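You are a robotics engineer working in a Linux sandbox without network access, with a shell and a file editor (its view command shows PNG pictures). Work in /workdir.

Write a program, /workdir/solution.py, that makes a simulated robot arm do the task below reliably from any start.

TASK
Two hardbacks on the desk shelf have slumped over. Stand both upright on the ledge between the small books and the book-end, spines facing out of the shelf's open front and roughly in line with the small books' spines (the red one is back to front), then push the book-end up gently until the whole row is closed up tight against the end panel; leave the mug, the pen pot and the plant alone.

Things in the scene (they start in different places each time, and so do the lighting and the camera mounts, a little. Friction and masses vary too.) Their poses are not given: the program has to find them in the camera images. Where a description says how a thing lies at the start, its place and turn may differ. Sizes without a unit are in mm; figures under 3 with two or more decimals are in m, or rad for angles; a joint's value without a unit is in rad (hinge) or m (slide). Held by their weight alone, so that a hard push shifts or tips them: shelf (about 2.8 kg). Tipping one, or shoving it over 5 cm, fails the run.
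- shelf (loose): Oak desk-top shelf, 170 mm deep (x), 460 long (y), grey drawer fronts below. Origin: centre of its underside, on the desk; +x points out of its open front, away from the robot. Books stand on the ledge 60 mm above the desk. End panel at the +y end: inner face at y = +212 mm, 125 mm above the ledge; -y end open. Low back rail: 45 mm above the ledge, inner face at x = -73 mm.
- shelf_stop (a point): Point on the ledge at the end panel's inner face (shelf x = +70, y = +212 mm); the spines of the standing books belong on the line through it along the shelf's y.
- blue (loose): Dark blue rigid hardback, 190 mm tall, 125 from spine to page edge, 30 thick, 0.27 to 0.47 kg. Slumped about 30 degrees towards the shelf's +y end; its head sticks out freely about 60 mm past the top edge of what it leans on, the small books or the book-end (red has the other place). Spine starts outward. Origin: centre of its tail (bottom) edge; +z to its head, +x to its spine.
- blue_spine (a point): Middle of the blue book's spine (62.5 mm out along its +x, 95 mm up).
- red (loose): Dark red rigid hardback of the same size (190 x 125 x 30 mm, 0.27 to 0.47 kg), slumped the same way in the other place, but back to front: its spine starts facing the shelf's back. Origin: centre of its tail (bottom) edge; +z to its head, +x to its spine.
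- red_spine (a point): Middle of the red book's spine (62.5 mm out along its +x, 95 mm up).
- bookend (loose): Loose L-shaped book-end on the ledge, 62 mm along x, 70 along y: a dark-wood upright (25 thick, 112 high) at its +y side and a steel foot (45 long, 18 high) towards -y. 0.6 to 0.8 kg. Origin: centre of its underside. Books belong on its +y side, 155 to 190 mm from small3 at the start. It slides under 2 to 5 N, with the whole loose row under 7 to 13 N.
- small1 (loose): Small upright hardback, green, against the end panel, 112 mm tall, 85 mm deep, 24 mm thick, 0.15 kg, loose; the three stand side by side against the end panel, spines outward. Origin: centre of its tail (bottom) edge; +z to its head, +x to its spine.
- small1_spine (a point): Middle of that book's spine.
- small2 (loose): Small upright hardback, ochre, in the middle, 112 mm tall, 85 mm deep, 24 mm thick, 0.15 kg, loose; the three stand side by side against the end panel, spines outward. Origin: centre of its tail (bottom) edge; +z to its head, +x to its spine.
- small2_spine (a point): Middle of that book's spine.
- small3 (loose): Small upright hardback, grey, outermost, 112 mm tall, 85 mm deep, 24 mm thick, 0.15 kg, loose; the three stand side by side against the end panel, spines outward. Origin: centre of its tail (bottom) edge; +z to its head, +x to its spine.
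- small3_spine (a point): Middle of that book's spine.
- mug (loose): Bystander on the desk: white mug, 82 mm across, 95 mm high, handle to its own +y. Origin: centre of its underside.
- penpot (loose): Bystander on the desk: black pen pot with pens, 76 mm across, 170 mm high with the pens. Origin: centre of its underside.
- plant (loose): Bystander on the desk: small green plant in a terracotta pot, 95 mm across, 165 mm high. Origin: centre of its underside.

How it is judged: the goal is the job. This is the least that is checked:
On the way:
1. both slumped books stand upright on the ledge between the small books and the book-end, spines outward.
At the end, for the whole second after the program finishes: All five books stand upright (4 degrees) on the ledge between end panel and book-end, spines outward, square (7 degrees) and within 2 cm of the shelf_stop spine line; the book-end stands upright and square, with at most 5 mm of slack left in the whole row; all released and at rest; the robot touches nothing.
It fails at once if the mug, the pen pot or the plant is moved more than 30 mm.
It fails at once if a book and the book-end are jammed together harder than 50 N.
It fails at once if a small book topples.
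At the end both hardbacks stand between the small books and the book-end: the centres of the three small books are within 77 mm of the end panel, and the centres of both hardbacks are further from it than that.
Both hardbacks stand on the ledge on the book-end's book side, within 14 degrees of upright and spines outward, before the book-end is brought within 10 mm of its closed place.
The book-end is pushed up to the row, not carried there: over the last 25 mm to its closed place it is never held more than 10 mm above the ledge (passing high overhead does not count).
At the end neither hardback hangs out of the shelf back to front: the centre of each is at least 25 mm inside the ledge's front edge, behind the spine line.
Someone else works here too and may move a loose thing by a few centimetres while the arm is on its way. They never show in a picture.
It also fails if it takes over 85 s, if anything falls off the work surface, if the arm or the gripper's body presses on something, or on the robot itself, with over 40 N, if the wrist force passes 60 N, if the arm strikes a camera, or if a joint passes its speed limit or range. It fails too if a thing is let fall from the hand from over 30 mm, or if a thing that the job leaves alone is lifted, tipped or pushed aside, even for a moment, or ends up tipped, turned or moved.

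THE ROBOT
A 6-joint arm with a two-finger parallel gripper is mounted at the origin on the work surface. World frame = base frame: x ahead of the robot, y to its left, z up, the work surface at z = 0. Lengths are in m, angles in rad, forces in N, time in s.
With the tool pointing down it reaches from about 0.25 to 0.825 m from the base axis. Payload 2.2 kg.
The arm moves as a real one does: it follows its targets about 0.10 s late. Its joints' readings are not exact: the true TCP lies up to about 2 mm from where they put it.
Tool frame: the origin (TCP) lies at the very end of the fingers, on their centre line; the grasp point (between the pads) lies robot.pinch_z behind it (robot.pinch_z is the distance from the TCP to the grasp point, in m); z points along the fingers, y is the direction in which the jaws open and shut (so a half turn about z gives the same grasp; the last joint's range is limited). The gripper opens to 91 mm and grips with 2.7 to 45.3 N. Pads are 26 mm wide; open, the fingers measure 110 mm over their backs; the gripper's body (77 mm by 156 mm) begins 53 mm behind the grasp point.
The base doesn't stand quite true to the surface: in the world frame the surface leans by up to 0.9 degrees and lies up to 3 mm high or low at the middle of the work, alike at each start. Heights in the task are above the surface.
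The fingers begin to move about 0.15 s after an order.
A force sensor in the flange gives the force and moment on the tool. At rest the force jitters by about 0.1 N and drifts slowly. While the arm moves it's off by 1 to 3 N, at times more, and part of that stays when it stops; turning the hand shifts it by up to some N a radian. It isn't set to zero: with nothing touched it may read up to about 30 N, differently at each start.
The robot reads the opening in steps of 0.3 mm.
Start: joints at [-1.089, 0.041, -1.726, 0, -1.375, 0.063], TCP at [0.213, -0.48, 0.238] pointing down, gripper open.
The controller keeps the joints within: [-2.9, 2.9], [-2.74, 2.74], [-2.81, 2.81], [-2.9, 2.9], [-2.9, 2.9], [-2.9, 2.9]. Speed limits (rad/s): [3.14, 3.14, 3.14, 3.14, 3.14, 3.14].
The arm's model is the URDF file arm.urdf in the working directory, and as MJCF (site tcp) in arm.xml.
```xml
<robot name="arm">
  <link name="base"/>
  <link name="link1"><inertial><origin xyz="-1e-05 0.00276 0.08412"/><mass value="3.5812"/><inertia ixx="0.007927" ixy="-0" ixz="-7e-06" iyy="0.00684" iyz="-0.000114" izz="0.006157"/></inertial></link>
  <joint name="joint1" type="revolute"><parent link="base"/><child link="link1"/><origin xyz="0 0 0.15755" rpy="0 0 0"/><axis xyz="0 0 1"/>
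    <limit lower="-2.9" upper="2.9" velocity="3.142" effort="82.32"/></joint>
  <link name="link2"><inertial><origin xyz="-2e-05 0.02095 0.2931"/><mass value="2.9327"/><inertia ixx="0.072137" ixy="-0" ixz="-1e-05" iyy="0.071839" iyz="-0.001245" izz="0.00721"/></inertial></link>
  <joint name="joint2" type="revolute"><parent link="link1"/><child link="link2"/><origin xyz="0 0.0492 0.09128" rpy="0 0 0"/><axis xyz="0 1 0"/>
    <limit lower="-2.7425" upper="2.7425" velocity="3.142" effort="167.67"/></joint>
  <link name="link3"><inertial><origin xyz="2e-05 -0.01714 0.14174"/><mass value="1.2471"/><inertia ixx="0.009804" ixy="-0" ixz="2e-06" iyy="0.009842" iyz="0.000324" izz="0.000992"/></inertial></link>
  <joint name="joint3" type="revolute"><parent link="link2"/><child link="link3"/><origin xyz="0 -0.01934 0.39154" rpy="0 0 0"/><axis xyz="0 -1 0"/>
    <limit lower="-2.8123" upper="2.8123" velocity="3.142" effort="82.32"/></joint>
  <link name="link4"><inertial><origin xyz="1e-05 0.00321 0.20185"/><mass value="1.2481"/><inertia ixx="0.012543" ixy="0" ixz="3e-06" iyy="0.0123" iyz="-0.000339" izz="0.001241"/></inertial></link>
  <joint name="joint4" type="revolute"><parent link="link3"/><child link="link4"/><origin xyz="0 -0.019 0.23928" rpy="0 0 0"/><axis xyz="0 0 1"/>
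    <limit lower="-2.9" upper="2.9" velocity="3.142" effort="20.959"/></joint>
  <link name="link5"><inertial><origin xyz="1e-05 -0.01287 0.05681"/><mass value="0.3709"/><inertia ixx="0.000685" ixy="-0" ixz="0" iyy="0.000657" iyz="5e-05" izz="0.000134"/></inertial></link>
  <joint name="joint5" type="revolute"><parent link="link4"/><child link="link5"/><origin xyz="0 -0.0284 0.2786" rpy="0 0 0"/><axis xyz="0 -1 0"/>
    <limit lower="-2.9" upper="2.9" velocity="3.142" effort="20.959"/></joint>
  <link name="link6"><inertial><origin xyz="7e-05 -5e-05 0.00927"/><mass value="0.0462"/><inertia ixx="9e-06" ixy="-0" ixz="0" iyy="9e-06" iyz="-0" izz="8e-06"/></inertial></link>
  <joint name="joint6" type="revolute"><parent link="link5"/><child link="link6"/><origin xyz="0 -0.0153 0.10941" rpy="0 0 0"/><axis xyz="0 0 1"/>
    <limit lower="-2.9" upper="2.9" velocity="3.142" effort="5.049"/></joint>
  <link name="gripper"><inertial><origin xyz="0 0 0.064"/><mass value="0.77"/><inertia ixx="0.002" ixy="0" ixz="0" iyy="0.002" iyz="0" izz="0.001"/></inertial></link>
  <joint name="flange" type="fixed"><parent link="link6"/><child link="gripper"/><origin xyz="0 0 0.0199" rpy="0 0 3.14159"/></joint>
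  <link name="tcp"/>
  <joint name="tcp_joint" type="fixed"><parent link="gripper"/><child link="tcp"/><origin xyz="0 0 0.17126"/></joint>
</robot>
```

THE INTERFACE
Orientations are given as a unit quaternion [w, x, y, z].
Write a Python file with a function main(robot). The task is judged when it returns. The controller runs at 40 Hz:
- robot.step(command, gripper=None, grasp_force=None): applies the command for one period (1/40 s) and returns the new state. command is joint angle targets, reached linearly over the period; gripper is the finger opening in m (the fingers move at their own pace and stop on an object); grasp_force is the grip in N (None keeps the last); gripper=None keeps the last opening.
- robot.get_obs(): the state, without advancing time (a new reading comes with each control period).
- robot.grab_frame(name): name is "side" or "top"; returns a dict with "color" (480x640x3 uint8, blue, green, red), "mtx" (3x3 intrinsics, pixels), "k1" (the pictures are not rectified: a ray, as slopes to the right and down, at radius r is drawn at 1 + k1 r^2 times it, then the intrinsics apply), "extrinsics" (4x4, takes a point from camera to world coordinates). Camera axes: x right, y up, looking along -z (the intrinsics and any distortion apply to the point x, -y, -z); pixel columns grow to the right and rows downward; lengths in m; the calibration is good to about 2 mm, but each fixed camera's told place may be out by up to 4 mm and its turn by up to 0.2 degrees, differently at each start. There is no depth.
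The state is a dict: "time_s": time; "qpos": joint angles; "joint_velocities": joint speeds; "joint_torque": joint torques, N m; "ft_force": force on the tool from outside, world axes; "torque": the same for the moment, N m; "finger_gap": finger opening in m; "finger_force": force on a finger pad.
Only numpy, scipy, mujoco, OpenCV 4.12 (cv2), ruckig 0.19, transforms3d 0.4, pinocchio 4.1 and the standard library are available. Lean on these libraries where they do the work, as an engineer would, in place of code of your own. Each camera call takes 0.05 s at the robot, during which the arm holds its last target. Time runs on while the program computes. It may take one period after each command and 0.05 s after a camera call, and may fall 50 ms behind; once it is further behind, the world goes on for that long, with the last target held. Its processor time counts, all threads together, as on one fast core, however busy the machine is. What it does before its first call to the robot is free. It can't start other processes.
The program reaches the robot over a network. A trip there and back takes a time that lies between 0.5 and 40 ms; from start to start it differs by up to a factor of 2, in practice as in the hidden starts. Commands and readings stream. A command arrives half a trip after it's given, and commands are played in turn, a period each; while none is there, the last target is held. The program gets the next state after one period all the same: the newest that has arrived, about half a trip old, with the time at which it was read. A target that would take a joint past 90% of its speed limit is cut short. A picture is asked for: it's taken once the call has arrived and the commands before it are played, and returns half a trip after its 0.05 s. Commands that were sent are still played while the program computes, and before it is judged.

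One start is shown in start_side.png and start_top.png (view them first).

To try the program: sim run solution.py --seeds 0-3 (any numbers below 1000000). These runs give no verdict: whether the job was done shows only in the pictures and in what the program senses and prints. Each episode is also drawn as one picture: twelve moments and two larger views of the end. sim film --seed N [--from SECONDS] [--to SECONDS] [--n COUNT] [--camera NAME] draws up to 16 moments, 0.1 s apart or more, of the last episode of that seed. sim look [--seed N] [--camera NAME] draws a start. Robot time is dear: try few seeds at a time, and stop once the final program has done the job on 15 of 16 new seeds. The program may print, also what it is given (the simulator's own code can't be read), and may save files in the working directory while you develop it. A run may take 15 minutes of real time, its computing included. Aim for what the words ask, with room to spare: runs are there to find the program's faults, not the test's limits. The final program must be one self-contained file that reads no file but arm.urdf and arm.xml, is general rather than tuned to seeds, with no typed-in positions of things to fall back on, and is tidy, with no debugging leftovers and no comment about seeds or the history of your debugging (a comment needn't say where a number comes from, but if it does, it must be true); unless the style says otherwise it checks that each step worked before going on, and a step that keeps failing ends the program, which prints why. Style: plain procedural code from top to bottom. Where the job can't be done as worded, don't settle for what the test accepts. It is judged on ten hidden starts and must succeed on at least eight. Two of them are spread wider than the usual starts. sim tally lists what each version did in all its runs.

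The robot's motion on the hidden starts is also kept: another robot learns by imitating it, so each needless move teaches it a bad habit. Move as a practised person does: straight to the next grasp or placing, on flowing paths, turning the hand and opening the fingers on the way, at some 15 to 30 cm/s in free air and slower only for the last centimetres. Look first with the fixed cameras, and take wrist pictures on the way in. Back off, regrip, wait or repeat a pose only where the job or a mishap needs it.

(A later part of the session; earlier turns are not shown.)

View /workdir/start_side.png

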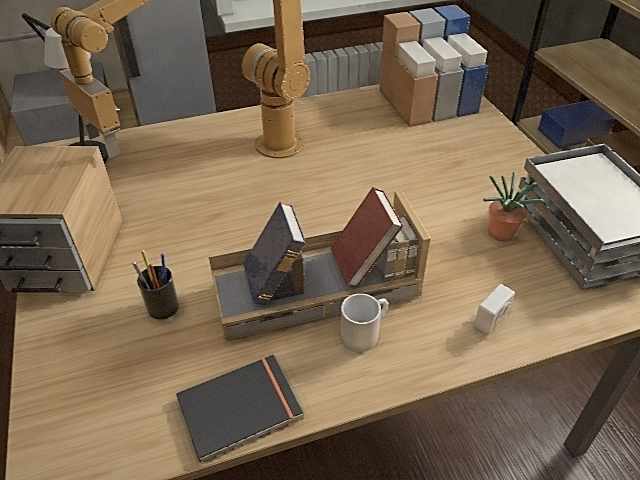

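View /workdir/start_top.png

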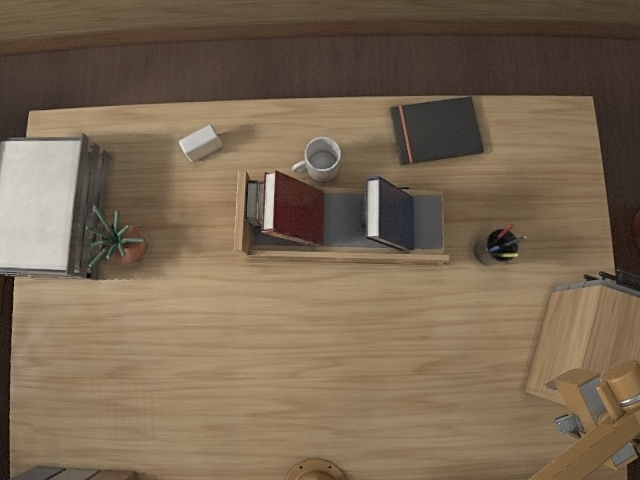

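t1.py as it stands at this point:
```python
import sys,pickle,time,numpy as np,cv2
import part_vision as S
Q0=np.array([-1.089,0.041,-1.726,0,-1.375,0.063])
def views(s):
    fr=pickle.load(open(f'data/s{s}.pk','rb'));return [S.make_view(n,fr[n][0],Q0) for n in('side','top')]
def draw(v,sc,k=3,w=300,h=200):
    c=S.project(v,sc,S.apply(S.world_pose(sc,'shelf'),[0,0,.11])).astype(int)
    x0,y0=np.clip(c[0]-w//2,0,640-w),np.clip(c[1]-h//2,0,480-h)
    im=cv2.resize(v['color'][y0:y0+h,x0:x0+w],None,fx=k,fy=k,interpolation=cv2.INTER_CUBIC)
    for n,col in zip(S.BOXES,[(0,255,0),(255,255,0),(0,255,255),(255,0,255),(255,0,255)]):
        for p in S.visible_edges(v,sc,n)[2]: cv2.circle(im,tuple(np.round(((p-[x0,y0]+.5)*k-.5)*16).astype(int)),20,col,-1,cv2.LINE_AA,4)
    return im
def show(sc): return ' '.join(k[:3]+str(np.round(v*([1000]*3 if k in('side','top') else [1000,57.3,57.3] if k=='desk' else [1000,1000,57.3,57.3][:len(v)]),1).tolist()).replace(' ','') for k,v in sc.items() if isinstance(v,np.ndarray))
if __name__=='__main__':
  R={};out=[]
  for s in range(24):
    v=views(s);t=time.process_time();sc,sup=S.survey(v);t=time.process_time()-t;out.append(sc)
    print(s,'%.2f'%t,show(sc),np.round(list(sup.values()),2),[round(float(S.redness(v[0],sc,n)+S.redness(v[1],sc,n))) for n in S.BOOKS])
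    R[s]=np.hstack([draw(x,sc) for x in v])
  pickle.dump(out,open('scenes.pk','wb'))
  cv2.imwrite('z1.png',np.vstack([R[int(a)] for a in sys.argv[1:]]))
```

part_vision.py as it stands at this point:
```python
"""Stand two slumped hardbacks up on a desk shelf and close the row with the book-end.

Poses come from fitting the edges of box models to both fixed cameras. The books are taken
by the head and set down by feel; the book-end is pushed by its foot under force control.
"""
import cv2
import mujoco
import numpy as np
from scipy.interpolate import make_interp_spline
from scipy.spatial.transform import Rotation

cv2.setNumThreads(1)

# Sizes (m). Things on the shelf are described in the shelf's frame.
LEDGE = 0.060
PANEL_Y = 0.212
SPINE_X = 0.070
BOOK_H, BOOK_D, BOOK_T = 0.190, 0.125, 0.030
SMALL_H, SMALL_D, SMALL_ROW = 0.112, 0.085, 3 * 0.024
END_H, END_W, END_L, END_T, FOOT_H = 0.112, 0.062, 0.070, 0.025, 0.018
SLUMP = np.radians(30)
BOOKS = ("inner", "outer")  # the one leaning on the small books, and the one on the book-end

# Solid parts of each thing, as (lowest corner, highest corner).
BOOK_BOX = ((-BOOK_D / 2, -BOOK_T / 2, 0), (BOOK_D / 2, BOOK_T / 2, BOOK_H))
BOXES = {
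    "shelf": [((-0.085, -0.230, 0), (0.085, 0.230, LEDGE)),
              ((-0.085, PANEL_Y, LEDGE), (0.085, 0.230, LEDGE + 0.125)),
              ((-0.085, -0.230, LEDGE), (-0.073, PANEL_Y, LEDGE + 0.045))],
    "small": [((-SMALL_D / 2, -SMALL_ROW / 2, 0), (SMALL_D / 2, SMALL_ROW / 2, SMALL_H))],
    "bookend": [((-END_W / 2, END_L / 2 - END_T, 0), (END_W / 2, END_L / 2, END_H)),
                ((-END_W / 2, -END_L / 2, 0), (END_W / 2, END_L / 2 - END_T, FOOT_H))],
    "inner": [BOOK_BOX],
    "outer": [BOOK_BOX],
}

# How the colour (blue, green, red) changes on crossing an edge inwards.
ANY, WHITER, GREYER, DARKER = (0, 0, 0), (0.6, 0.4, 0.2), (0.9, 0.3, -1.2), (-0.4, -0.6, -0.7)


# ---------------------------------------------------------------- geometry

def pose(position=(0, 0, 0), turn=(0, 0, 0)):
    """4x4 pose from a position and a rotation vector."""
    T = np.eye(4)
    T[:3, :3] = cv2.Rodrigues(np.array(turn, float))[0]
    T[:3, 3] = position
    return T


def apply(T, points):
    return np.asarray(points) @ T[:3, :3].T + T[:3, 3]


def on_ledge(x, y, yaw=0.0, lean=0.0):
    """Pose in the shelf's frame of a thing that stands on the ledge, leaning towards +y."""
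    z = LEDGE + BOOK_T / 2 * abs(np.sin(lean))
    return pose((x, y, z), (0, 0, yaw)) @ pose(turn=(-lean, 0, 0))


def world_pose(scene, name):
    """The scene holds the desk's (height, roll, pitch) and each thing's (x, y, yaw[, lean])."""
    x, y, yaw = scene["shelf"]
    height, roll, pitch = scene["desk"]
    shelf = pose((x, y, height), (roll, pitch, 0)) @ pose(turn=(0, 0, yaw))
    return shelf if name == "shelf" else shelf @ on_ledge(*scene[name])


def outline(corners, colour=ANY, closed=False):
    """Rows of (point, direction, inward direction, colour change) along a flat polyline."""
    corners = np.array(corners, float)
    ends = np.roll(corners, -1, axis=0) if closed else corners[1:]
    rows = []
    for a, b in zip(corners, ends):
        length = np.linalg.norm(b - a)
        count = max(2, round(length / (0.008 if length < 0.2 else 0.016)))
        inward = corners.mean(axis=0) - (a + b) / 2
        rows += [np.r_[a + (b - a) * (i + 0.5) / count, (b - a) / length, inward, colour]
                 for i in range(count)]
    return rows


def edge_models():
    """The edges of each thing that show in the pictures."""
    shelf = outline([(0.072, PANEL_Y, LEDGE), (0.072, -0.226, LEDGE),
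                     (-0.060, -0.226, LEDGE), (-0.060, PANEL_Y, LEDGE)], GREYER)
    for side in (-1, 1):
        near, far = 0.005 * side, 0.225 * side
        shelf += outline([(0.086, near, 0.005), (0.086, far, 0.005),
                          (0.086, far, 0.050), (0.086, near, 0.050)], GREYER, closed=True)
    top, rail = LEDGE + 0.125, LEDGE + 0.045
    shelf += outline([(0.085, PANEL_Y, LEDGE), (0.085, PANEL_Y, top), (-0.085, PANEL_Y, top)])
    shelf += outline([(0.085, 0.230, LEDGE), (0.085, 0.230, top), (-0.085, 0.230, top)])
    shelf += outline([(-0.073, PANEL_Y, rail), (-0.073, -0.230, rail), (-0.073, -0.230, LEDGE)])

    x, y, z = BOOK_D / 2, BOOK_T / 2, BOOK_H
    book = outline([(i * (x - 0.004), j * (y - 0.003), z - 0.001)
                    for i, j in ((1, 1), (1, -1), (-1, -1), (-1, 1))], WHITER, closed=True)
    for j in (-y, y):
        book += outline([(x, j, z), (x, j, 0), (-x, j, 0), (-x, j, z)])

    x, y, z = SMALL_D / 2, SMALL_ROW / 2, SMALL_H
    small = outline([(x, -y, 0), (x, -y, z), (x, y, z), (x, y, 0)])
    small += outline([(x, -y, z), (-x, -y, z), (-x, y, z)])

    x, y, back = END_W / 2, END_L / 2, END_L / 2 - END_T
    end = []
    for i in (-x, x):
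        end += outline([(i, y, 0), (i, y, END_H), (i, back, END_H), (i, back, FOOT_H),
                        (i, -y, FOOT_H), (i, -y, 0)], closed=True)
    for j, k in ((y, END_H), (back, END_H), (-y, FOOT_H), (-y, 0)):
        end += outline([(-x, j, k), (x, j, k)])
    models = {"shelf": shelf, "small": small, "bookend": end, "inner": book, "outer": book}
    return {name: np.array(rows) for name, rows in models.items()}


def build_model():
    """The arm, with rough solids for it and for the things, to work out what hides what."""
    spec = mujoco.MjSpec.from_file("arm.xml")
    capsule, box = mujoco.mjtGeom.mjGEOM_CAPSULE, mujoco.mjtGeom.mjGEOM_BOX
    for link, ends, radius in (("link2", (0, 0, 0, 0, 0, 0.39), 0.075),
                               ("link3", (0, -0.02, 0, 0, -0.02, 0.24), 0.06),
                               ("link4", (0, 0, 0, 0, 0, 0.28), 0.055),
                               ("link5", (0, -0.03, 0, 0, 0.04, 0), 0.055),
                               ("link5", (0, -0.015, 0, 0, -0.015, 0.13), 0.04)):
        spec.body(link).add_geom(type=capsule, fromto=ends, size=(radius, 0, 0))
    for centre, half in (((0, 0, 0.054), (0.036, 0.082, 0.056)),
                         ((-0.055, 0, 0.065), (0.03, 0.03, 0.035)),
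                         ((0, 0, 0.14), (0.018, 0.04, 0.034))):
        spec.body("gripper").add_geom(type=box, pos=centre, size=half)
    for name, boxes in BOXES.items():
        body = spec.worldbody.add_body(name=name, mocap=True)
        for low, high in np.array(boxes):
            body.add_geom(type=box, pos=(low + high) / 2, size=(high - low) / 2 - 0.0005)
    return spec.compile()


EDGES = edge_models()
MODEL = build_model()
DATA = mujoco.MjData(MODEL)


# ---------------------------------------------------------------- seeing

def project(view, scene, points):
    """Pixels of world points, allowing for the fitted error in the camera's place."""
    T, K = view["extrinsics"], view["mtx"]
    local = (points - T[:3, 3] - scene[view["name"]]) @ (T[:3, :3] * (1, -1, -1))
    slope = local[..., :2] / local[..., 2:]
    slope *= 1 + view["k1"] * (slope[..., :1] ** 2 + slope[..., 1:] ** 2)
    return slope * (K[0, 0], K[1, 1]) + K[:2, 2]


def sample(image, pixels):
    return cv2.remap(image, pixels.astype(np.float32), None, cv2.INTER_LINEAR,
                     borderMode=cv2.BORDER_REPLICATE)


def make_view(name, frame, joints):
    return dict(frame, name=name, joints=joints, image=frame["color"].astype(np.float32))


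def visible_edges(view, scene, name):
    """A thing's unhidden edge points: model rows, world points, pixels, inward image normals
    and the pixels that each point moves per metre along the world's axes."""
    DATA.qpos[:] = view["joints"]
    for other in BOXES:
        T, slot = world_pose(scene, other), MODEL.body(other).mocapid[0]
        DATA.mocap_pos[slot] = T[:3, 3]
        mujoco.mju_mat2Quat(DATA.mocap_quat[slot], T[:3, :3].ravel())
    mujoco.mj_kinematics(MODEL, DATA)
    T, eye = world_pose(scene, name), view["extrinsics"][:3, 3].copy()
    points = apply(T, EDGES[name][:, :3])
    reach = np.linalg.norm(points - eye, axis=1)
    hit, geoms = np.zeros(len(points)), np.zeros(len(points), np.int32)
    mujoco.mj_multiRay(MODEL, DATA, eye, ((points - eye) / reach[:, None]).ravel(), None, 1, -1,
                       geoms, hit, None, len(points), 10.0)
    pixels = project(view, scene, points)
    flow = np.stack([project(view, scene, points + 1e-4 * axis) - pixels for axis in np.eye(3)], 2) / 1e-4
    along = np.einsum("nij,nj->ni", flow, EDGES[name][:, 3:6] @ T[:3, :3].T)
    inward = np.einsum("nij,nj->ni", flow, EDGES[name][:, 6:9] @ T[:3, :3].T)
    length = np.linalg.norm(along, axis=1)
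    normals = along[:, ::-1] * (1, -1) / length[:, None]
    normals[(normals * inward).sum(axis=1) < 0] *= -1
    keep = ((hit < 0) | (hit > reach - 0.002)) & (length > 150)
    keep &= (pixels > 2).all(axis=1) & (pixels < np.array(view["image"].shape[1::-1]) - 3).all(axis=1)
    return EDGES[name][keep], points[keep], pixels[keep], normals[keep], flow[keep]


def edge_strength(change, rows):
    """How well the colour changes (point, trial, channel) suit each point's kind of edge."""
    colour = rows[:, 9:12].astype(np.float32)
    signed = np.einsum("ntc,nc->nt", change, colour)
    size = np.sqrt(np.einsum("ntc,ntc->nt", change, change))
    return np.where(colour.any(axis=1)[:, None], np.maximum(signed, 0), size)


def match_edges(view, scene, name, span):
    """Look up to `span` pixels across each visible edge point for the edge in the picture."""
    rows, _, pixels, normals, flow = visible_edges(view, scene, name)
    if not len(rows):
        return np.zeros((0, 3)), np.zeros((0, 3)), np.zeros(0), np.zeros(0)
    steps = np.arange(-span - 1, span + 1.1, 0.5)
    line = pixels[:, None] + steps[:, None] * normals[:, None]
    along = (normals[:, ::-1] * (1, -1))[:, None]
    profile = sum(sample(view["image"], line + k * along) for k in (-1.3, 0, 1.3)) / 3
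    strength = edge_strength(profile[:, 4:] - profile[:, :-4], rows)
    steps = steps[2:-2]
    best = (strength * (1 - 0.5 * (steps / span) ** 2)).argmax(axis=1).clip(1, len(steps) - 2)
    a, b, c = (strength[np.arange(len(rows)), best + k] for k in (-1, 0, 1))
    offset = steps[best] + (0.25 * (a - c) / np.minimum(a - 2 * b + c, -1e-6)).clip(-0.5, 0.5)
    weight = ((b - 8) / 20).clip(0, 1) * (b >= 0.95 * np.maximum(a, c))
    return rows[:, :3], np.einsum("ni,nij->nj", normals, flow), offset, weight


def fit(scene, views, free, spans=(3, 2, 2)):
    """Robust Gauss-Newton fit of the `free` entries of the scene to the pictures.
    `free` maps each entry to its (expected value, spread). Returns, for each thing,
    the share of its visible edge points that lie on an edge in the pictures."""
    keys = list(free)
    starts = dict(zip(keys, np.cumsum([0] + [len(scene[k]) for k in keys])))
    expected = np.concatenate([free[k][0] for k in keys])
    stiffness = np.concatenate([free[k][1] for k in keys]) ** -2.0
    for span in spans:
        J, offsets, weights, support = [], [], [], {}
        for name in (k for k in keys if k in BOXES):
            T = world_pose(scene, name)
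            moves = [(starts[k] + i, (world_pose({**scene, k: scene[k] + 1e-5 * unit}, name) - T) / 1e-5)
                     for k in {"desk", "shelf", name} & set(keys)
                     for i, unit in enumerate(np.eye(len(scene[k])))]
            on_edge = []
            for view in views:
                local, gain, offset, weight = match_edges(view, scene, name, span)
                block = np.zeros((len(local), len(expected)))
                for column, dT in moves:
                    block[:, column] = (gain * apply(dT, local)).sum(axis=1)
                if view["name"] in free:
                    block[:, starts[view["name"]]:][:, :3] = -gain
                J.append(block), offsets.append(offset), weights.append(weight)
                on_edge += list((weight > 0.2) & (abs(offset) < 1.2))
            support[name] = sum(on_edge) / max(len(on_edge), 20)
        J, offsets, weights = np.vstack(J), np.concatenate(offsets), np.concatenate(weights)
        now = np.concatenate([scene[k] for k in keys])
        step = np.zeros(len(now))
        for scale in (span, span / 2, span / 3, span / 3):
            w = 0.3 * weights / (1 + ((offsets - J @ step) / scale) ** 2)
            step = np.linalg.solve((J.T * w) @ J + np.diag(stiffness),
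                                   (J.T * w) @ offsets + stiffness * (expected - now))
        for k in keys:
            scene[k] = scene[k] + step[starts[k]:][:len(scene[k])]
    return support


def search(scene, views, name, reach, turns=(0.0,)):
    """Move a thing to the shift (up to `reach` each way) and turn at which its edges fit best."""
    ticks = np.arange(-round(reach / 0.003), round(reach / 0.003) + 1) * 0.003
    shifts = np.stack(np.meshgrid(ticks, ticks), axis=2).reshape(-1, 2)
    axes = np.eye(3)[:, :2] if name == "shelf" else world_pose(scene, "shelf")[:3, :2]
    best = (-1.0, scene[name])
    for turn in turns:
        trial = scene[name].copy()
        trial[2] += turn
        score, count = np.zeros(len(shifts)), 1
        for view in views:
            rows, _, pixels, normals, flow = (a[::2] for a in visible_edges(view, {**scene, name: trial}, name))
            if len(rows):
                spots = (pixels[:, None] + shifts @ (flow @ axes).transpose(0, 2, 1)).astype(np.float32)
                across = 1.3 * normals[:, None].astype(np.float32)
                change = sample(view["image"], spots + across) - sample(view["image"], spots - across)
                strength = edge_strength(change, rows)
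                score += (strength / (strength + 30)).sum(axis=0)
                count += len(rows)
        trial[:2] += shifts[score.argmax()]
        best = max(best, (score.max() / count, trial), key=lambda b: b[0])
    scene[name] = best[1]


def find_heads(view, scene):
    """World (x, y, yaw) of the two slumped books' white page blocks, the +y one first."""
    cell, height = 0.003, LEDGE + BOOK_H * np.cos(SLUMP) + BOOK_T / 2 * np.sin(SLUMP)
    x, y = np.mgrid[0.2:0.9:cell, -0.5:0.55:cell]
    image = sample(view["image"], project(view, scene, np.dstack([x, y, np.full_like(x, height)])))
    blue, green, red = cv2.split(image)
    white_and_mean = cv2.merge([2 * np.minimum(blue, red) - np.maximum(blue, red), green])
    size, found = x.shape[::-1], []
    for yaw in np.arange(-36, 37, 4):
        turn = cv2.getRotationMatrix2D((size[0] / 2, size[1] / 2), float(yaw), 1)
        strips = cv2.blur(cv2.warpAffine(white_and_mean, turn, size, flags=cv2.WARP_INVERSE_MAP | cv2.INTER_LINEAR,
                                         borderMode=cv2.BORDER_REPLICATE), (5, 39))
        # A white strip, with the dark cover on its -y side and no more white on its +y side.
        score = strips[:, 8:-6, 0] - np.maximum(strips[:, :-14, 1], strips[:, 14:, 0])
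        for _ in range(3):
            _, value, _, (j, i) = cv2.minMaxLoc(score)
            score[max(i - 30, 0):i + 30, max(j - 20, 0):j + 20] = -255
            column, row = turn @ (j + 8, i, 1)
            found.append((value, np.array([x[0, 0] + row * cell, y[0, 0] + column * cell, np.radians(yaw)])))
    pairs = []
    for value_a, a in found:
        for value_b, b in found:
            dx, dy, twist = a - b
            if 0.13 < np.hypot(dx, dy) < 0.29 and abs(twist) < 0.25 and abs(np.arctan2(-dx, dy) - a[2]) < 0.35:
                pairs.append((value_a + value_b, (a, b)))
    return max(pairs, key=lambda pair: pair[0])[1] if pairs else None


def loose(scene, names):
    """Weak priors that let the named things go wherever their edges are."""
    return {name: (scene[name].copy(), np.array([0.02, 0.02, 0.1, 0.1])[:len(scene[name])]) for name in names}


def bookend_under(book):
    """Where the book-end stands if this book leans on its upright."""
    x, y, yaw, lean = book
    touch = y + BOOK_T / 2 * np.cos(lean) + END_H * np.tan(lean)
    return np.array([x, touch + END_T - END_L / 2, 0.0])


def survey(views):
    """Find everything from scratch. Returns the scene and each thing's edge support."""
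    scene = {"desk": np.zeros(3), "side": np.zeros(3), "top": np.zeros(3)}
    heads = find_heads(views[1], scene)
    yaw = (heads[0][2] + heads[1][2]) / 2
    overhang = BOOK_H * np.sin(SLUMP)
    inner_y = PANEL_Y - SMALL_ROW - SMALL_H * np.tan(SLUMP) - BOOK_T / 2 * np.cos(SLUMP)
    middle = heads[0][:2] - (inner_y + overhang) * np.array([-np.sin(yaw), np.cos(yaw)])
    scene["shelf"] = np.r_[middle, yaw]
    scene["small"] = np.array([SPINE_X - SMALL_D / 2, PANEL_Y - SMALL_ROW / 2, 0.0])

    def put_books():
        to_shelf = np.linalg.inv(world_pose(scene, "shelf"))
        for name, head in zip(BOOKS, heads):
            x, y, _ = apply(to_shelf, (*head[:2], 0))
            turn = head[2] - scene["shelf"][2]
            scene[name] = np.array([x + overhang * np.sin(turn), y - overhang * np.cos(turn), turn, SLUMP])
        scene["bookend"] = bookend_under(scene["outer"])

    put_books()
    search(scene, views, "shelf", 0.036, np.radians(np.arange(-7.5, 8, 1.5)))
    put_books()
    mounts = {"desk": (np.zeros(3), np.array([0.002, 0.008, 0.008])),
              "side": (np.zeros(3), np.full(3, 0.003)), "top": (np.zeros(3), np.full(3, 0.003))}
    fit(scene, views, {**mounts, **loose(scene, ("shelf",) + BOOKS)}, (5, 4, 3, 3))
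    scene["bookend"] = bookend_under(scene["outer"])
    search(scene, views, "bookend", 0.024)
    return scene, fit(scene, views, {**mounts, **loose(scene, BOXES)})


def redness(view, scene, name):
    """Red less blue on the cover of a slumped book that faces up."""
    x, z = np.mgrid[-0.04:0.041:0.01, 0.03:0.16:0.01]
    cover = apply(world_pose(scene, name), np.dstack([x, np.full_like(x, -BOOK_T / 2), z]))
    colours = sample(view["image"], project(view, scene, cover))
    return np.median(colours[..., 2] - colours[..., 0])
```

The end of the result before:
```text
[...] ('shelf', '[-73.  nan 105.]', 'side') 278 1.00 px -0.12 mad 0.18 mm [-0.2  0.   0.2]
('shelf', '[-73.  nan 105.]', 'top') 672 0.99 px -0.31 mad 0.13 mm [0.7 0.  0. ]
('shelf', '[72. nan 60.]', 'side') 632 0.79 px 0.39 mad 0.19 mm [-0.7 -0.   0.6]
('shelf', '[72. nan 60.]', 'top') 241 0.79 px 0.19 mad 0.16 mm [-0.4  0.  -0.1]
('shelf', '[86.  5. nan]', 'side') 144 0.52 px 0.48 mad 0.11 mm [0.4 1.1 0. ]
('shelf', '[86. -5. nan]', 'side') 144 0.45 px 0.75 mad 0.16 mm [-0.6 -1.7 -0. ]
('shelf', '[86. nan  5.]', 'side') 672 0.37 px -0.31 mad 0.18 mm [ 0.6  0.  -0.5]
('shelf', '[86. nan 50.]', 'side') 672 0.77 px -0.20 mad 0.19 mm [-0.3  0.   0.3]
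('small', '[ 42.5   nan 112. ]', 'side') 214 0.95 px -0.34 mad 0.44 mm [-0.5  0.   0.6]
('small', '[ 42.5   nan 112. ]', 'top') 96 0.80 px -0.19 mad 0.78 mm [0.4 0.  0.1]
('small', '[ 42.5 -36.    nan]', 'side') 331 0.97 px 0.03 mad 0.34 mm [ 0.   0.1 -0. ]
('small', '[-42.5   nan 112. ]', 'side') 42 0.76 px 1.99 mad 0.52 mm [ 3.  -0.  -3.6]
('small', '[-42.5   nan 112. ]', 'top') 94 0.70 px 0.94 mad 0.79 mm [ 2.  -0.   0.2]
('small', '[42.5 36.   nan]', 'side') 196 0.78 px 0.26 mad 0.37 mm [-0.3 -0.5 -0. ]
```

```bash
cd /workdir; python3 - <<'E'
s=open('part_vision.py').read()
s=s.replace('''[(0.072, PANEL_Y, LEDGE), (0.072, -0.226, LEDGE),
                     (-0.060, -0.226, LEDGE), (-0.060, PANEL_Y, LEDGE)]''','''[(0.071, PANEL_Y, LEDGE), (0.071, -0.226, LEDGE),
                     (-0.054, -0.226, LEDGE), (-0.054, PANEL_Y, LEDGE)]''')
s=s.replace("0.005 * side, 0.225 * side","0.006 * side, 0.223 * side")
s=s.replace("(i * (x - 0.004), j * (y - 0.003), z - 0.001)","(i * (x - 0.005), j * (y - 0.0035), z - 0.0013)")
s=s.replace("ANY, WHITER, GREYER, DARKER = (0, 0, 0), (0.6, 0.4, 0.2), (0.9, 0.3, -1.2), (-0.4, -0.6, -0.7)","ANY, WHITER, GREYER = (0, 0, 0), (0.6, 0.4, 0.2), (1.2, 0.3, -1.8)")
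s=s.replace("from scipy.interpolate import make_interp_spline\n","")
s=s.replace('''    T = np.eye(4)
    T[:3, :3] = cv2.Rodrigues(np.array(turn, float))[0]
    T[:3, 3] = position
    return T
''','''    T, quat, R = np.eye(4), np.array([1.0, 0, 0, 0]), np.empty(9)
    mujoco.mju_quatIntegrate(quat, np.array(turn, float), 1.0)
    mujoco.mju_quat2Mat(R, quat)
    T[:3, :3], T[:3, 3] = R.reshape(3, 3), position
    return T
''')
s=s.replace('''    return scene, fit(scene, views, {**mounts, **loose(scene, BOXES)})''','''    return scene, fit(scene, views, {**mounts, **loose(scene, ("shelf", "bookend") + BOOKS)})''')
open('part_vision.py','w').write(s)
E
cat > part_motion.py <<'E'


def take_views(robot, arm):
    return [make_view(name, robot.grab_frame(name), arm["state"]["qpos"]) for name in ("side", "top")]


def look_again(robot, arm, scene, names):
    views = take_views(robot, arm)
    support = fit(scene, views, loose(scene, names), (3, 2))
    trace("look", scene, support)
    if min(support.values()) < 0.55:
        raise Failure("lost")


# ---------------------------------------------------------------- moving
# The hand's coordinates are the grasp point (x, y, z), the roll, pitch and yaw of a frame
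# whose z runs up the held book, and the slant of the fingers within the book's plane.

PERIOD = 0.025
FAST, NEAR, SLOW = 0.28, 0.12, 0.03
JOINT6_RANGE = 2.86
GRIP_DEPTH = 0.022
OPEN, EASED, PUSHING = 0.060, 0.039, 0.034


class Failure(Exception):
    """A step did not work, and the job cannot go on."""


def hand_at(T, half_turns=0, slant=0.0):
    angles = Rotation.from_matrix(T[:3, :3]).as_euler("XYZ")
    return np.r_[T[:3, 3], angles + (0, 0, np.pi * half_turns), slant]


def solve_joints(hand, joints, pinch):
    """Inverse kinematics by Newton steps from nearby joint angles."""
    R = Rotation.from_euler("XYZ", hand[3:6]).as_matrix() @ pose(turn=(0, hand[6], 0))[:3, :3] * (1, -1, -1)
    target, joints, J = hand[:3] + pinch * R[:, 2], joints.copy(), np.zeros((6, 6))
    for _ in range(40):
        DATA.qpos[:] = joints
        mujoco.mj_kinematics(MODEL, DATA)
        twist = cv2.Rodrigues(R @ DATA.site_xmat[0].reshape(3, 3).T)[0].ravel()
        error = np.r_[target - DATA.site_xpos[0], twist]
        if abs(error).max() < 2e-5:
            return joints
        mujoco.mj_comPos(MODEL, DATA)
        mujoco.mj_jacSite(MODEL, DATA, J[:3], J[3:], 0)
        step = np.linalg.solve(J.T @ J + 1e-6 * np.eye(6), J.T @ error)
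        joints += step / max(1, abs(step).max() / 0.4)
    raise Failure("the shelf is out of the arm's reach")


def wake(robot):
    """The arm's state: last reading, joint targets and hand coordinates."""
    state = robot.get_obs()
    DATA.qpos[:] = state["qpos"]
    mujoco.mj_kinematics(MODEL, DATA)
    T = pose(DATA.site_xpos[0])
    T[:3, :3] = DATA.site_xmat[0].reshape(3, 3) * (1, -1, -1)
    return {"state": state, "joints": np.array(state["qpos"]), "hand": hand_at(T @ pose((0, 0, robot.pinch_z)))}


def command(robot, arm, hand, gripper=None, grip=None):
    """One control period towards the hand coordinates. Returns the force on the tool."""
    arm["hand"], arm["joints"] = hand, solve_joints(hand, arm["joints"], robot.pinch_z)
    arm["state"] = robot.step(arm["joints"].clip(-2.88, 2.88), gripper, grip)
    return np.array(arm["state"]["ft_force"])


def hold(robot, arm, seconds, gripper=None, grip=None):
    """Keep still. Returns the mean force on the tool."""
    return np.mean([command(robot, arm, arm["hand"], gripper, grip) for _ in range(round(seconds / PERIOD))], axis=0)


def flowing_path(start, legs, blend=0.4):
    """Hand coordinates for each period along (waypoint, speed) legs, with rounded corners."""
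    points = np.array([start] + [point for point, _ in legs])
    spans = [max(np.linalg.norm(d[:3]) / speed, np.linalg.norm(d[[3, 4, 6]]) / 0.9, abs(d[5]) / 2.2, 1e-3)
             for d, (_, speed) in zip(np.diff(points, axis=0), legs)]
    times = np.r_[0, np.cumsum(spans)]
    window = np.hanning(round(blend / PERIOD) + 2)[1:-1]
    ticks = np.arange(2 - len(window), np.ceil(times[-1] / PERIOD) + len(window)) * PERIOD
    return np.column_stack([np.convolve(np.interp(ticks, times, column), window / window.sum(), "valid")
                            for column in points.T])


def move(robot, arm, legs, gripper=None, limit=25.0, blend=0.4):
    """Follow the legs; stop and return False if the hand meets more than `limit` newtons."""
    calm = np.array(arm["state"]["ft_force"])
    for hand in flowing_path(arm["hand"], legs, blend):
        force = command(robot, arm, hand, gripper)
        if np.linalg.norm(force - calm) > limit:
            return False
    return True


def raised(hand, height):
    return hand + np.r_[0, 0, height, 0, 0, 0, 0]


# ---------------------------------------------------------------- the books

def grasp_hand(scene, name, grasp, back=0.0):
    """The hand on a book's head, or `back` short of it. A leaning book is taken a little
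    off centre, so that the jaws lift it off its support and do not press it down."""
    aside = -0.008 * np.sin(scene[name][3])
    T = world_pose(scene, name) @ pose((0, aside, BOOK_H - GRIP_DEPTH + back))
    return hand_at(T, grasp["pick_turns"], grasp["slant"])


def shelf_hand(scene, position, lean, yaw, half_turns, slant=0.0):
    """The hand at a place in the shelf's frame, its height taken from the ledge."""
    T = pose(np.add(position, (0, 0, LEDGE)), (0, 0, yaw)) @ pose(turn=(-lean, 0, 0))
    return hand_at(world_pose(scene, "shelf") @ T, half_turns, slant)


def slot(scene, name, grasp):
    """Where along the shelf a book is set down: a little clear of the small books, or
    far enough from the first hardback to leave room for a finger."""
    if name == "inner":
        return PANEL_Y - SMALL_ROW - 0.008 - BOOK_T / 2
    nearest = PANEL_Y - SMALL_ROW - 0.008 - BOOK_T / 2 - BOOK_T - 0.020
    farthest = scene["bookend"][1] + END_L / 2 + 0.022 + BOOK_T / 2
    return nearest + grasp["away"] * min(farthest - nearest, 0)


def place_hand(scene, name, grasp, lift=0.0, aside=0.0):
    position = (SPINE_X - BOOK_D / 2, slot(scene, name, grasp) + aside, BOOK_H - GRIP_DEPTH + lift)
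    return shelf_hand(scene, position, 0, grasp["skew"], grasp["place_turns"], grasp["slant"])


def grasp_options(robot, arm, scene, name, reverse):
    """Ways to take and set down a book within the last joint's range, with their costs.
    A half turn nearly uses up that range, so the fingers may have to slant, or the book
    be set down further along or a little askew (the push squares it)."""
    options = []
    seed = np.r_[scene["shelf"][2], arm["joints"][1:5], 0]
    for slant in np.radians((0, -12, 12, -24, 24) if reverse else (0,)):
        base = {"pick_turns": 0, "place_turns": 0, "slant": slant, "skew": 0.0, "away": 0.0}
        picks = [solve_joints(grasp_hand(scene, name, base, back), seed, robot.pinch_z)[5] for back in (0, STANDOFF)]
        for away in ((0, 0.5, 1) if reverse and name == "outer" else (0,)):
            for pick_turns, place_turns in (((1, 0), (-1, 0), (0, 1), (0, -1)) if reverse else ((0, 0), (1, 1), (-1, -1))):
                grasp = dict(base, pick_turns=pick_turns, place_turns=place_turns, away=away,
                             slant=slant * (-1) ** pick_turns)
                if max(abs(np.array(picks) - np.pi * pick_turns)) > JOINT6_RANGE:
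                    continue
                unturned = dict(grasp, place_turns=0, slant=grasp["slant"] * (-1) ** place_turns)
                end = solve_joints(place_hand(scene, name, unturned), seed, robot.pinch_z)[5] - np.pi * place_turns
                grasp["skew"] = end - np.clip(end, -JOINT6_RANGE, JOINT6_RANGE)
                grasp.update(first=picks[0] - np.pi * pick_turns, last=end,
                             cost=15 * abs(slant) + 4 * away + 100 * abs(grasp["skew"]))
                options.append(grasp)
    return options


STANDOFF = 0.083


def carry_legs(scene, name, grasp):
    """From the grasp to just above the book's place, clear of its neighbours."""
    x, y, z = apply(np.linalg.inv(world_pose(scene, "shelf")), grasp_hand(scene, name, grasp)[:3]) - (0, 0, LEDGE)
    _, _, yaw, lean = scene[name]
    over = END_H + 0.022
    high = BOOK_H - GRIP_DEPTH + over

    def via(y, z, lean):
        return shelf_hand(scene, (x, y, z), lean, yaw, grasp["pick_turns"], grasp["slant"])

    legs = [(via(y - 0.003, z + 0.014, lean), NEAR / 2)]
    if name == "outer":
        legs += [(via(y, high - 0.006, lean / 2), FAST),
                 (place_hand(scene, name, grasp, over, -0.018 * (1 - grasp["away"])), FAST)]
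    elif grasp["pick_turns"] != grasp["place_turns"]:
        legs += [(via(slot(scene, name, grasp) - 0.03, high - 0.006, lean / 3), FAST),
                 (place_hand(scene, name, grasp, over, -0.015), FAST)]
    return legs + [(place_hand(scene, name, grasp, 0.022), FAST * 0.8)]


def set_down(robot, arm, scene, name, grasp):
    legs = carry_legs(scene, name, grasp) + [(place_hand(scene, name, grasp, 0.008), 0.06),
                                             (place_hand(scene, name, grasp, -0.012), 0.02)]
    level = place_hand(scene, name, grasp)[2]
    path = flowing_path(arm["hand"], legs)
    feel_from = np.flatnonzero(path[:, 2] > level + 0.008)[-1]
    forces = []
    for i, hand in enumerate(path):
        forces.append(command(robot, arm, hand)[2])
        if i > feel_from and forces[-1] - np.median(forces[feel_from - 4:feel_from + 1]) > 4:
            trace("touch", hand[2] - level)
            return
    raise Failure("no ledge")


def stand_book(robot, arm, scene, name, grasp, leave):
    above = grasp_hand(scene, name, grasp, STANDOFF)
    start = leave[-1][0] if leave else arm["hand"]
    midway = (start + above) / 2
    midway[2] = above[2] + 0.03
    trace("approach")
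    if not move(robot, arm, leave + [(midway, FAST), (above, FAST)], lambda: OPEN):
        raise Failure("bump")
    look_again(robot, arm, scene, ("shelf", name))
    if not move(robot, arm, [(grasp_hand(scene, name, grasp, 0.045), NEAR * 1.3), (grasp_hand(scene, name, grasp), NEAR)], limit=10, blend=0.3):
        raise Failure("bump 2")
    trace("close")
    hold(robot, arm, 0.7, 0.0, 35)
    trace("carry", arm["state"]["finger_gap"])
    set_down(robot, arm, scene, name, grasp)
    hold(robot, arm, 0.5, EASED)
    scene[name] = np.array([SPINE_X - BOOK_D / 2, slot(scene, name, grasp), grasp["skew"], 0])
    return [(raised(arm["hand"], 0.03), NEAR), (raised(arm["hand"], 0.06), FAST)]


def push_hand(scene, robot, y, tips):
    x = scene["bookend"][0]
    return shelf_hand(scene, (x, y - END_L / 2 - 0.013, tips + robot.pinch_z), 0, np.pi / 2, 0)


def close_row(robot, arm, scene, leave):
    y = scene["bookend"][1]
    trace("to bookend")
    move(robot, arm, leave + [(push_hand(scene, robot, y + 0.02, 0.18), FAST), (push_hand(scene, robot, y - 0.015, 0.075), FAST)])
    look_again(robot, arm, scene, ("shelf", "bookend") + BOOKS)
    y = scene["bookend"][1]
    closed = PANEL_Y - SMALL_ROW - 2 * BOOK_T - END_L / 2
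    trace("push", closed - y)
    legs = [(push_hand(scene, robot, y - 0.014, 0.007), NEAR), (push_hand(scene, robot, y, 0.007), 0.05),
            (push_hand(scene, robot, closed - 0.012, 0.007), 0.07), (push_hand(scene, robot, closed + 0.008, 0.007), 0.012)]
    ok = move(robot, arm, legs, PUSHING, limit=18, blend=0.3)
    trace("pushed", ok, np.linalg.norm(arm["hand"][:2] - push_hand(scene, robot, y, 0.007)[:2]) - (closed - y))
    hold(robot, arm, 0.4)
    move(robot, arm, [(push_hand(scene, robot, closed - 0.02, 0.012), NEAR), (push_hand(scene, robot, closed - 0.06, 0.11), FAST)], limit=50)
    scene["bookend"][1:] = closed, 0
    scene["inner"][1:] = 0.125, 0, 0
    scene["outer"][1:] = 0.095, 0, 0
    look_again(robot, arm, scene, ("shelf", "bookend") + BOOKS)


def do_job(robot):
    arm = wake(robot)
    views = take_views(robot, arm)
    scene, support = survey(views)
    trace("survey", scene, support)
    red = max(BOOKS, key=lambda name: sum(redness(view, scene, name) for view in views))
    inner, outer = (grasp_options(robot, arm, scene, name, name == red) for name in BOOKS)
    grasps = min(((a, b) for a in inner for b in outer),
                 key=lambda g: g[0]["cost"] + g[1]["cost"] + 0.3 * abs(g[0]["first"]) + abs(g[1]["first"] - g[0]["last"]))
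    trace(red, grasps)
    leave = []
    for name, grasp in zip(BOOKS, grasps):
        leave = stand_book(robot, arm, scene, name, grasp, leave)
    close_row(robot, arm, scene, leave)


def main(robot):
    try:
        do_job(robot)
    except Failure as why:
        print("Stopped:", why)
E
python3 - <<'E'
s=open('/workdir/part_motion.py').read()
s=s.replace("(above, FAST)], lambda: OPEN)","(above, FAST)], OPEN)")
s=s.replace('''    for hand in flowing_path(arm["hand"], legs, blend):
        force = command(robot, arm, hand, gripper)
''','''    for hand in flowing_path(arm["hand"], legs, blend):
        force = command(robot, arm, hand, gripper if hand[2] >= arm.get("clear", 0) else None)
        if hand[2] >= arm.get("clear", 0):
            arm["clear"] = 0
''')
s=s.replace('''    return [(raised(arm["hand"], 0.03), NEAR)''','''    arm["clear"] = arm["hand"][2] + 0.04
    return [(raised(arm["hand"], 0.03), NEAR)''')
open('/workdir/part_motion.py','w').write(s)
E
cat > tail_dev.py <<'E'


import pickle as _pk, time as _tm, copy as _cp
_main = main
_LOG = {"steps": [], "frames": [], "ev": []}
def _show(v):
    if isinstance(v, dict) and "shelf" in v and "desk" in v:
        return ' '.join(k[:3]+str(np.round(a*([1000]*3 if k in('side','top') else [1000,57.3,57.3] if k=='desk' else [1000,1000,57.3,57.3][:len(a)]),1).tolist()).replace(' ','') for k,a in v.items() if isinstance(a,np.ndarray) and k not in ('small','side','top','desk'))
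    if isinstance(v, dict): return '{'+' '.join('%s=%s'%(k[:7],_show(a)) for k,a in v.items())+'}'
    if isinstance(v, (tuple,list)): return '('+','.join(_show(a) for a in v)+')'
    if isinstance(v, (float,np.floating)): return '%.3g'%v
    return str(v)
def trace(*a):
    _LOG["ev"].append((len(_LOG["steps"]), len(_LOG["frames"]), _cp.deepcopy(a)))
def main(robot):
    class R:
        pinch_z = robot.pinch_z
        def get_obs(s): return robot.get_obs()
        def step(s, q, gripper=None, grasp_force=None):
            o = robot.step(q, gripper, grasp_force); _LOG["steps"].append((np.array(q), gripper, o)); return o
        def grab_frame(s, n):
            f = robot.grab_frame(n); _LOG["frames"].append((len(_LOG["steps"]), n, f, robot.get_obs()["qpos"])); return f
    try: _main(R())
    finally:
        for i, _, a in _LOG["ev"]: print('%.2f' % (_LOG["steps"][i-1][2]["time_s"] if i else 0), *[_show(v) for v in a])
        _pk.dump(_LOG, open("logs/new%d.pk" % _tm.time_ns(), "wb"))
E
cat > run.sh <<'E'
#!/bin/bash
cd /workdir; mkdir -p logs; cat part_vision.py part_motion.py tail_dev.py > dev.py
for s in "$@"; do sim run dev.py --seeds $s; mv logs/new*.pk logs/s$s.pk; done
E
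chmod +x run.sh
cat > t3.py <<'E'
import pickle,numpy as np,time
exec(open('part_vision.py').read()+open('part_motion.py').read())
class R: pinch_z=.0115
arm={'joints':np.array([-1.089,0.041,-1.726,0,-1.375,0.063])}
for s,sc in enumerate(pickle.load(open('scenes.pk','rb'))):
  out=[]
  for red in BOOKS:
    t=time.time();inner, outer = (grasp_options(R, arm, sc, name, name == red) for name in BOOKS)
    g=min(((a, b) for a in inner for b in outer),key=lambda g: g[0]["cost"] + g[1]["cost"] + 0.3 * abs(g[0]["first"]) + abs(g[1]["first"] - g[0]["last"]))
    out.append(' '.join('[%d>%d sl%3.0f aw%.1f sk%4.1f]'%(a['pick_turns'],a['place_turns'],np.degrees(a['slant']),a['away'],np.degrees(a['skew'])) for a in g))
  print(s,' | '.join(out),'%.3f'%(time.time()-t))
E
export OMP_NUM_THREADS=1 OPENBLAS_NUM_THREADS=1; python3 t1.py 5 6 | cut -c1-260; python3 t3.py
```

```text
0 0.28 des[0.5,0.2,-0.0] sid[3.5,0.1,-1.5] top[-3.5,-0.1,0.4] she[518.4,45.4,-14.0] sma[27.5,176.0,0.0] inn[18.3,60.8,0.2,29.9] out[-3.8,-131.4,-0.6,29.7] boo[20.1,-63.7,-0.8] [0.88 0.83 0.9  0.89] [92, -11]
1 0.24 des[-1.2,0.3,0.1] sid[0.0,2.5,0.3] top[0.0,-2.5,2.3] she[562.4,127.3,12.9] sma[27.5,176.0,0.0] inn[2.9,61.6,-0.5,30.0] out[9.6,-140.8,-0.7,29.7] boo[19.5,-84.5,-0.2] [0.97 0.75 0.84 0.79] [123, -37]
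2 0.23 des[-2.0,0.5,-0.1] sid[1.2,-0.8,4.1] top[-1.2,0.8,0.5] she[556.0,-33.1,-11.6] sma[27.5,176.0,0.0] inn[11.7,61.1,-0.3,30.3] out[8.2,-137.3,-0.1,29.6] boo[15.0,-70.2,0.7] [0.93 0.79 0.8  0.82] [-31, 98]
3 0.24 des[-0.5,0.1,0.0] sid[0.2,-1.8,1.0] top[-0.2,1.8,0.1] she[466.0,-36.8,2.4] sma[27.5,176.0,0.0] inn[0.3,61.1,-0.6,29.8] out[8.8,-130.1,-0.4,29.3] boo[30.1,-63.2,0.4] [0.83 0.81 0.93 0.89] [-30, 90]
4 0.23 des[-0.7,0.5,-0.1] sid[1.1,0.2,-0.3] top[-1.1,-0.1,1.8] she[519.6,58.9,-12.2] sma[27.5,176.0,0.0] inn[16.0,61.0,0.2,30.0] out[14.6,-125.1,-0.4,29.9] boo[37.5,-59.3,1.8] [0.83 0.77 0.86 0.84] [83, -3]
5 0.24 des[0.1,0.5,-0.0] sid[1.4,-0.0,-1.1] top[-1.3,0.0,0.8] she[508.5,146.7,-6.3] sma[27.5,176.0,0.0] inn[1.1,61.2,-0.4,30.0] out[13.5,-126.9,0.2,30.1] boo[38.1,-59.3,1.1] [0.99 0.9  0.82 0.83] [-37, 88]
6 0.23 des[-1.6,0.3,-0.0] sid[0.2,-2.5,3.2] top[-0.2,2.5,0.5] she[506.1,-136.2,-3.4] sma[27.5,176.0,0.0] inn[1.8,61.3,-0.5,29.9] out[17.9,-128.3,0.0,29.7] boo[38.8,-62.5,1.0] [0.88 0.75 0.81 0.93] [-13, 78]
7 0.24 des[-0.2,0.3,-0.1] sid[1.3,-0.5,-0.1] top[-1.3,0.5,0.6] she[492.9,71.0,-7.8] sma[27.5,176.0,0.0] inn[13.0,61.1,-0.2,29.9] out[15.2,-136.7,0.1,29.8] boo[28.0,-69.5,0.3] [0.85 0.88 0.85 0.88] [-18, 97]
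8 0.23 des[0.2,0.3,0.0] sid[1.9,0.5,-0.6] top[-1.9,-0.5,0.1] she[494.0,59.2,8.2] sma[27.5,176.0,0.0] inn[5.9,60.9,-0.3,29.9] out[3.7,-128.3,0.0,29.4] boo[23.0,-85.5,-0.6] [0.89 0.76 0.85 0.88] [92, -4]
9 0.37 des[-0.4,0.5,0.1] sid[3.4,0.7,0.3] top[-3.4,-0.7,0.6] she[491.3,-103.6,8.0] sma[27.5,176.0,0.0] inn[9.5,60.4,-0.3,30.1] out[18.0,-124.6,-0.1,29.7] boo[37.4,-59.3,1.5] [0.88 0.86 0.87 0.9 ] [98, -5]
10 0.42 des[0.5,0.5,0.0] sid[2.2,-2.7,-2.6] top[-2.2,2.7,1.6] she[486.3,31.9,-10.2] sma[27.5,176.0,0.0] inn[9.0,61.1,-0.4,29.8] out[17.5,-128.4,-0.2,29.7] boo[38.9,-62.5,-0.5] [0.8  0.83 0.85 0.91] [77, 15]
11 0.27 des[0.3,0.2,-0.0] sid[-0.7,0.4,-1.4] top[0.7,-0.4,0.8] she[481.0,45.7,-13.4] sma[27.5,176.0,0.0] inn[6.4,60.1,-0.1,30.1] out[3.5,-146.1,-0.4,29.8] boo[24.5,-79.2,0.9] [0.83 0.93 0.87 0.92] [90, 12]
12 0.24 des[-0.5,0.5,0.0] sid[2.5,1.2,-0.3] top[-2.5,-1.2,1.5] she[577.3,-40.4,-9.3] sma[27.5,176.0,0.0] inn[0.5,60.2,-0.1,30.3] out[0.1,-138.8,0.2,29.9] boo[24.8,-72.5,2.3] [0.87 0.84 0.84 0.77] [-33, 95]
13 0.24 des[1.0,0.3,-0.1] sid[3.8,0.2,-3.1] top[-3.8,-0.2,0.8] she[488.7,51.6,-6.9] sma[27.5,176.0,0.0] inn[2.0,61.2,-0.3,29.8] out[6.3,-129.1,-0.2,29.6] boo[27.2,-62.8,1.2] [0.84 0.9  0.85 0.93] [77, -12]
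14 0.25 des[-1.2,0.2,0.0] sid[-0.0,2.2,1.7] top[0.0,-2.2,1.0] she[557.2,-30.1,10.4] sma[27.5,176.0,0.0] inn[7.5,60.8,-0.6,30.1] out[10.6,-138.2,-0.3,29.5] boo[34.4,-72.2,2.2] [0.93 0.91 0.78 0.84] [-29, 84]
15 0.25 des[-0.7,0.3,-0.0] sid[1.6,-0.7,0.5] top[-1.6,0.7,1.0] she[459.4,-16.6,-13.0] sma[27.5,176.0,0.0] inn[9.8,58.8,-0.2,30.7] out[21.8,-147.9,-0.4,29.6] boo[37.6,-80.2,-1.5] [0.84 0.89 0.83 0.94] [78, 8]
16 0.25 des[-1.2,0.4,0.0] sid[0.0,0.7,1.4] top[-0.0,-0.7,1.3] she[579.8,-6.1,-4.4] sma[27.5,176.0,0.0] inn[11.3,58.3,-0.0,31.1] out[8.2,-125.5,-0.2,29.8] boo[33.2,-58.8,1.0] [0.88 0.88 0.82 0.95] [85, -9]
17 0.24 des[-1.4,0.3,-0.2] sid[0.5,2.1,1.7] top[-0.5,-2.1,1.5] she[552.1,13.9,-3.7] sma[27.5,176.0,0.0] inn[5.7,61.5,-0.4,29.9] out[14.8,-128.2,-0.1,29.6] boo[39.5,-62.1,0.1] [0.86 0.84 0.82 0.82] [-26, 90]
18 0.24 des[-0.5,0.3,-0.0] sid[0.6,-1.4,-1.3] top[-0.6,1.5,2.5] she[476.7,-7.4,-12.0] sma[27.5,176.0,0.0] inn[12.5,60.4,-0.2,29.9] out[19.6,-125.8,0.2,29.6] boo[37.4,-82.9,0.6] [0.85 0.79 0.89 0.9 ] [-36, 94]
19 0.24 des[-1.2,0.4,0.0] sid[1.4,2.4,0.9] top[-1.4,-2.4,1.7] she[568.4,38.7,-12.4] sma[27.5,176.0,0.0] inn[9.4,61.5,-0.2,29.9] out[15.6,-131.5,-0.1,29.8] boo[31.4,-64.6,-0.2] [0.84 0.91 0.86 0.84] [85, -12]
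20 0.24 des[-1.0,0.1,0.1] sid[-0.0,0.5,2.7] top[0.0,-0.5,-0.5] she[462.5,10.0,0.7] sma[27.5,176.0,0.0] inn[15.9,61.8,-0.2,29.4] out[-6.0,-146.1,-0.4,29.1] boo[20.0,-80.3,-0.2] [0.84 0.86 0.93 0.85] [94, -30]
21 0.24 des[-0.3,0.4,-0.2] sid[3.6,1.8,1.5] top[-3.6,-1.8,-0.9] she[555.2,55.2,-11.8] sma[27.5,176.0,0.0] inn[0.7,61.2,-0.6,29.9] out[1.2,-127.5,-0.0,29.5] boo[23.9,-60.8,-0.3] [0.84 0.91 0.87 0.76] [-19, 96]
22 0.24 des[0.8,0.5,0.0] sid[1.8,-1.2,-1.7] top[-1.8,1.2,-0.0] she[555.7,72.8,4.3] sma[27.5,176.0,0.0] inn[8.2,61.2,-0.4,30.0] out[10.2,-143.0,0.2,29.8] boo[26.2,-77.1,1.0] [0.83 0.97 0.74 0.82] [-19, 87]
23 0.25 des[0.1,0.4,-0.2] sid[3.3,0.8,-0.6] top[-3.3,-0.8,0.5] she[490.2,-10.4,-11.2] sma[27.5,176.0,0.0] inn[6.4,61.1,-0.5,30.1] out[13.4,-141.2,0.3,29.8] boo[28.3,-73.6,-1.1] [0.84 0.86 0.87 0.85] [-35, 95]
0 [0>1 sl  0 aw0.0 sk 0.0] [1>1 sl -0 aw0.0 sk 0.0] | [0>0 sl  0 aw0.0 sk 0.0] [0>1 sl  0 aw0.0 sk 0.0] 0.066
1 [1>0 sl -0 aw0.0 sk 0.0] [0>0 sl  0 aw0.0 sk 0.0] | [0>0 sl  0 aw0.0 sk 0.0] [1>0 sl -0 aw0.0 sk 0.0] 0.049
2 [0>1 sl  0 aw0.0 sk 0.0] [1>1 sl -0 aw0.0 sk 0.0] | [0>0 sl  0 aw0.0 sk 0.0] [0>1 sl  0 aw0.0 sk 0.0] 0.055
3 [1>0 sl -0 aw0.0 sk 0.0] [0>0 sl  0 aw0.0 sk 0.0] | [0>0 sl  0 aw0.0 sk 0.0] [1>0 sl -0 aw0.0 sk 0.0] 0.047
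4 [0>1 sl  0 aw0.0 sk 0.0] [1>1 sl -0 aw0.0 sk 0.0] | [0>0 sl  0 aw0.0 sk 0.0] [0>1 sl  0 aw0.0 sk 0.0] 0.059
5 [0>1 sl  0 aw0.0 sk 0.0] [1>1 sl -0 aw0.0 sk 0.0] | [0>0 sl  0 aw0.0 sk 0.0] [0>1 sl  0 aw0.0 sk 0.0] 0.061
6 [1>0 sl -0 aw0.0 sk 0.0] [0>0 sl  0 aw0.0 sk 0.0] | [0>0 sl  0 aw0.0 sk 0.0] [0>-1 sl 24 aw1.0 sk 4.6] 0.039
7 [0>1 sl  0 aw0.0 sk 0.0] [1>1 sl -0 aw0.0 sk 0.0] | [0>0 sl  0 aw0.0 sk 0.0] [0>1 sl  0 aw0.0 sk 0.0] 0.058
8 [1>0 sl -0 aw0.0 sk 0.0] [0>0 sl  0 aw0.0 sk 0.0] | [1>1 sl -0 aw0.0 sk-1.1] [1>0 sl -0 aw0.0 sk 0.0] 0.052
9 [1>0 sl -0 aw0.0 sk 0.0] [0>0 sl  0 aw0.0 sk 0.0] | [0>0 sl  0 aw0.0 sk 0.0] [0>-1 sl  0 aw1.0 sk 1.0] 0.038
10 [0>1 sl  0 aw0.0 sk 0.0] [1>1 sl -0 aw0.0 sk 0.0] | [0>0 sl  0 aw0.0 sk 0.0] [0>1 sl  0 aw0.0 sk 0.0] 0.053
11 [0>1 sl  0 aw0.0 sk 0.0] [1>1 sl -0 aw0.0 sk 0.0] | [0>0 sl  0 aw0.0 sk 0.0] [0>1 sl  0 aw0.0 sk 0.0] 0.057
12 [1>0 sl -0 aw0.0 sk 0.0] [0>0 sl  0 aw0.0 sk 0.0] | [1>1 sl -0 aw0.0 sk 0.0] [1>0 sl -0 aw0.0 sk 0.0] 0.053
13 [0>1 sl  0 aw0.0 sk 0.0] [1>1 sl -0 aw0.0 sk 0.0] | [0>0 sl  0 aw0.0 sk 0.0] [0>1 sl  0 aw0.0 sk 0.0] 0.054
14 [1>0 sl -0 aw0.0 sk 0.0] [0>0 sl  0 aw0.0 sk 0.0] | [0>0 sl  0 aw0.0 sk 0.0] [0>-1 sl 24 aw1.0 sk 0.0] 0.039
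15 [0>1 sl  0 aw0.0 sk 0.0] [1>1 sl -0 aw0.0 sk 0.0] | [0>0 sl  0 aw0.0 sk 0.0] [0>1 sl  0 aw0.0 sk 0.0] 0.054
16 [1>0 sl -0 aw0.0 sk 0.0] [0>0 sl  0 aw0.0 sk 0.0] | [1>1 sl -0 aw0.0 sk 0.0] [1>0 sl -0 aw0.0 sk 0.0] 0.053
17 [1>0 sl -0 aw0.0 sk 0.0] [0>0 sl  0 aw0.0 sk 0.0] | [1>1 sl -0 aw0.0 sk 0.0] [1>0 sl -0 aw0.0 sk 0.0] 0.053
18 [0>1 sl  0 aw0.0 sk 0.0] [1>1 sl -0 aw0.0 sk 0.0] | [0>0 sl  0 aw0.0 sk 0.0] [0>1 sl  0 aw0.0 sk 0.0] 0.054
19 [0>1 sl  0 aw0.0 sk 0.0] [1>1 sl -0 aw0.0 sk 0.0] | [0>0 sl  0 aw0.0 sk 0.0] [0>1 sl  0 aw0.0 sk 0.0] 0.054
20 [1>0 sl -0 aw0.0 sk 0.0] [0>0 sl  0 aw0.0 sk 0.0] | [1>1 sl -0 aw0.0 sk 0.0] [1>0 sl -0 aw0.0 sk 0.0] 0.051
21 [0>1 sl  0 aw0.0 sk 0.0] [1>1 sl -0 aw0.0 sk 0.0] | [0>0 sl  0 aw0.0 sk 0.0] [0>1 sl  0 aw0.0 sk 0.0] 0.055
22 [1>0 sl -0 aw0.0 sk 0.0] [0>0 sl  0 aw0.0 sk 0.0] | [1>1 sl -0 aw0.0 sk 0.0] [1>0 sl -0 aw0.0 sk 0.0] 0.052
23 [0>1 sl  0 aw0.0 sk 0.0] [1>1 sl -0 aw0.0 sk 0.0] | [0>0 sl  0 aw0.0 sk 0.0] [0>1 sl  0 aw0.0 sk 0.0] 0.052
```

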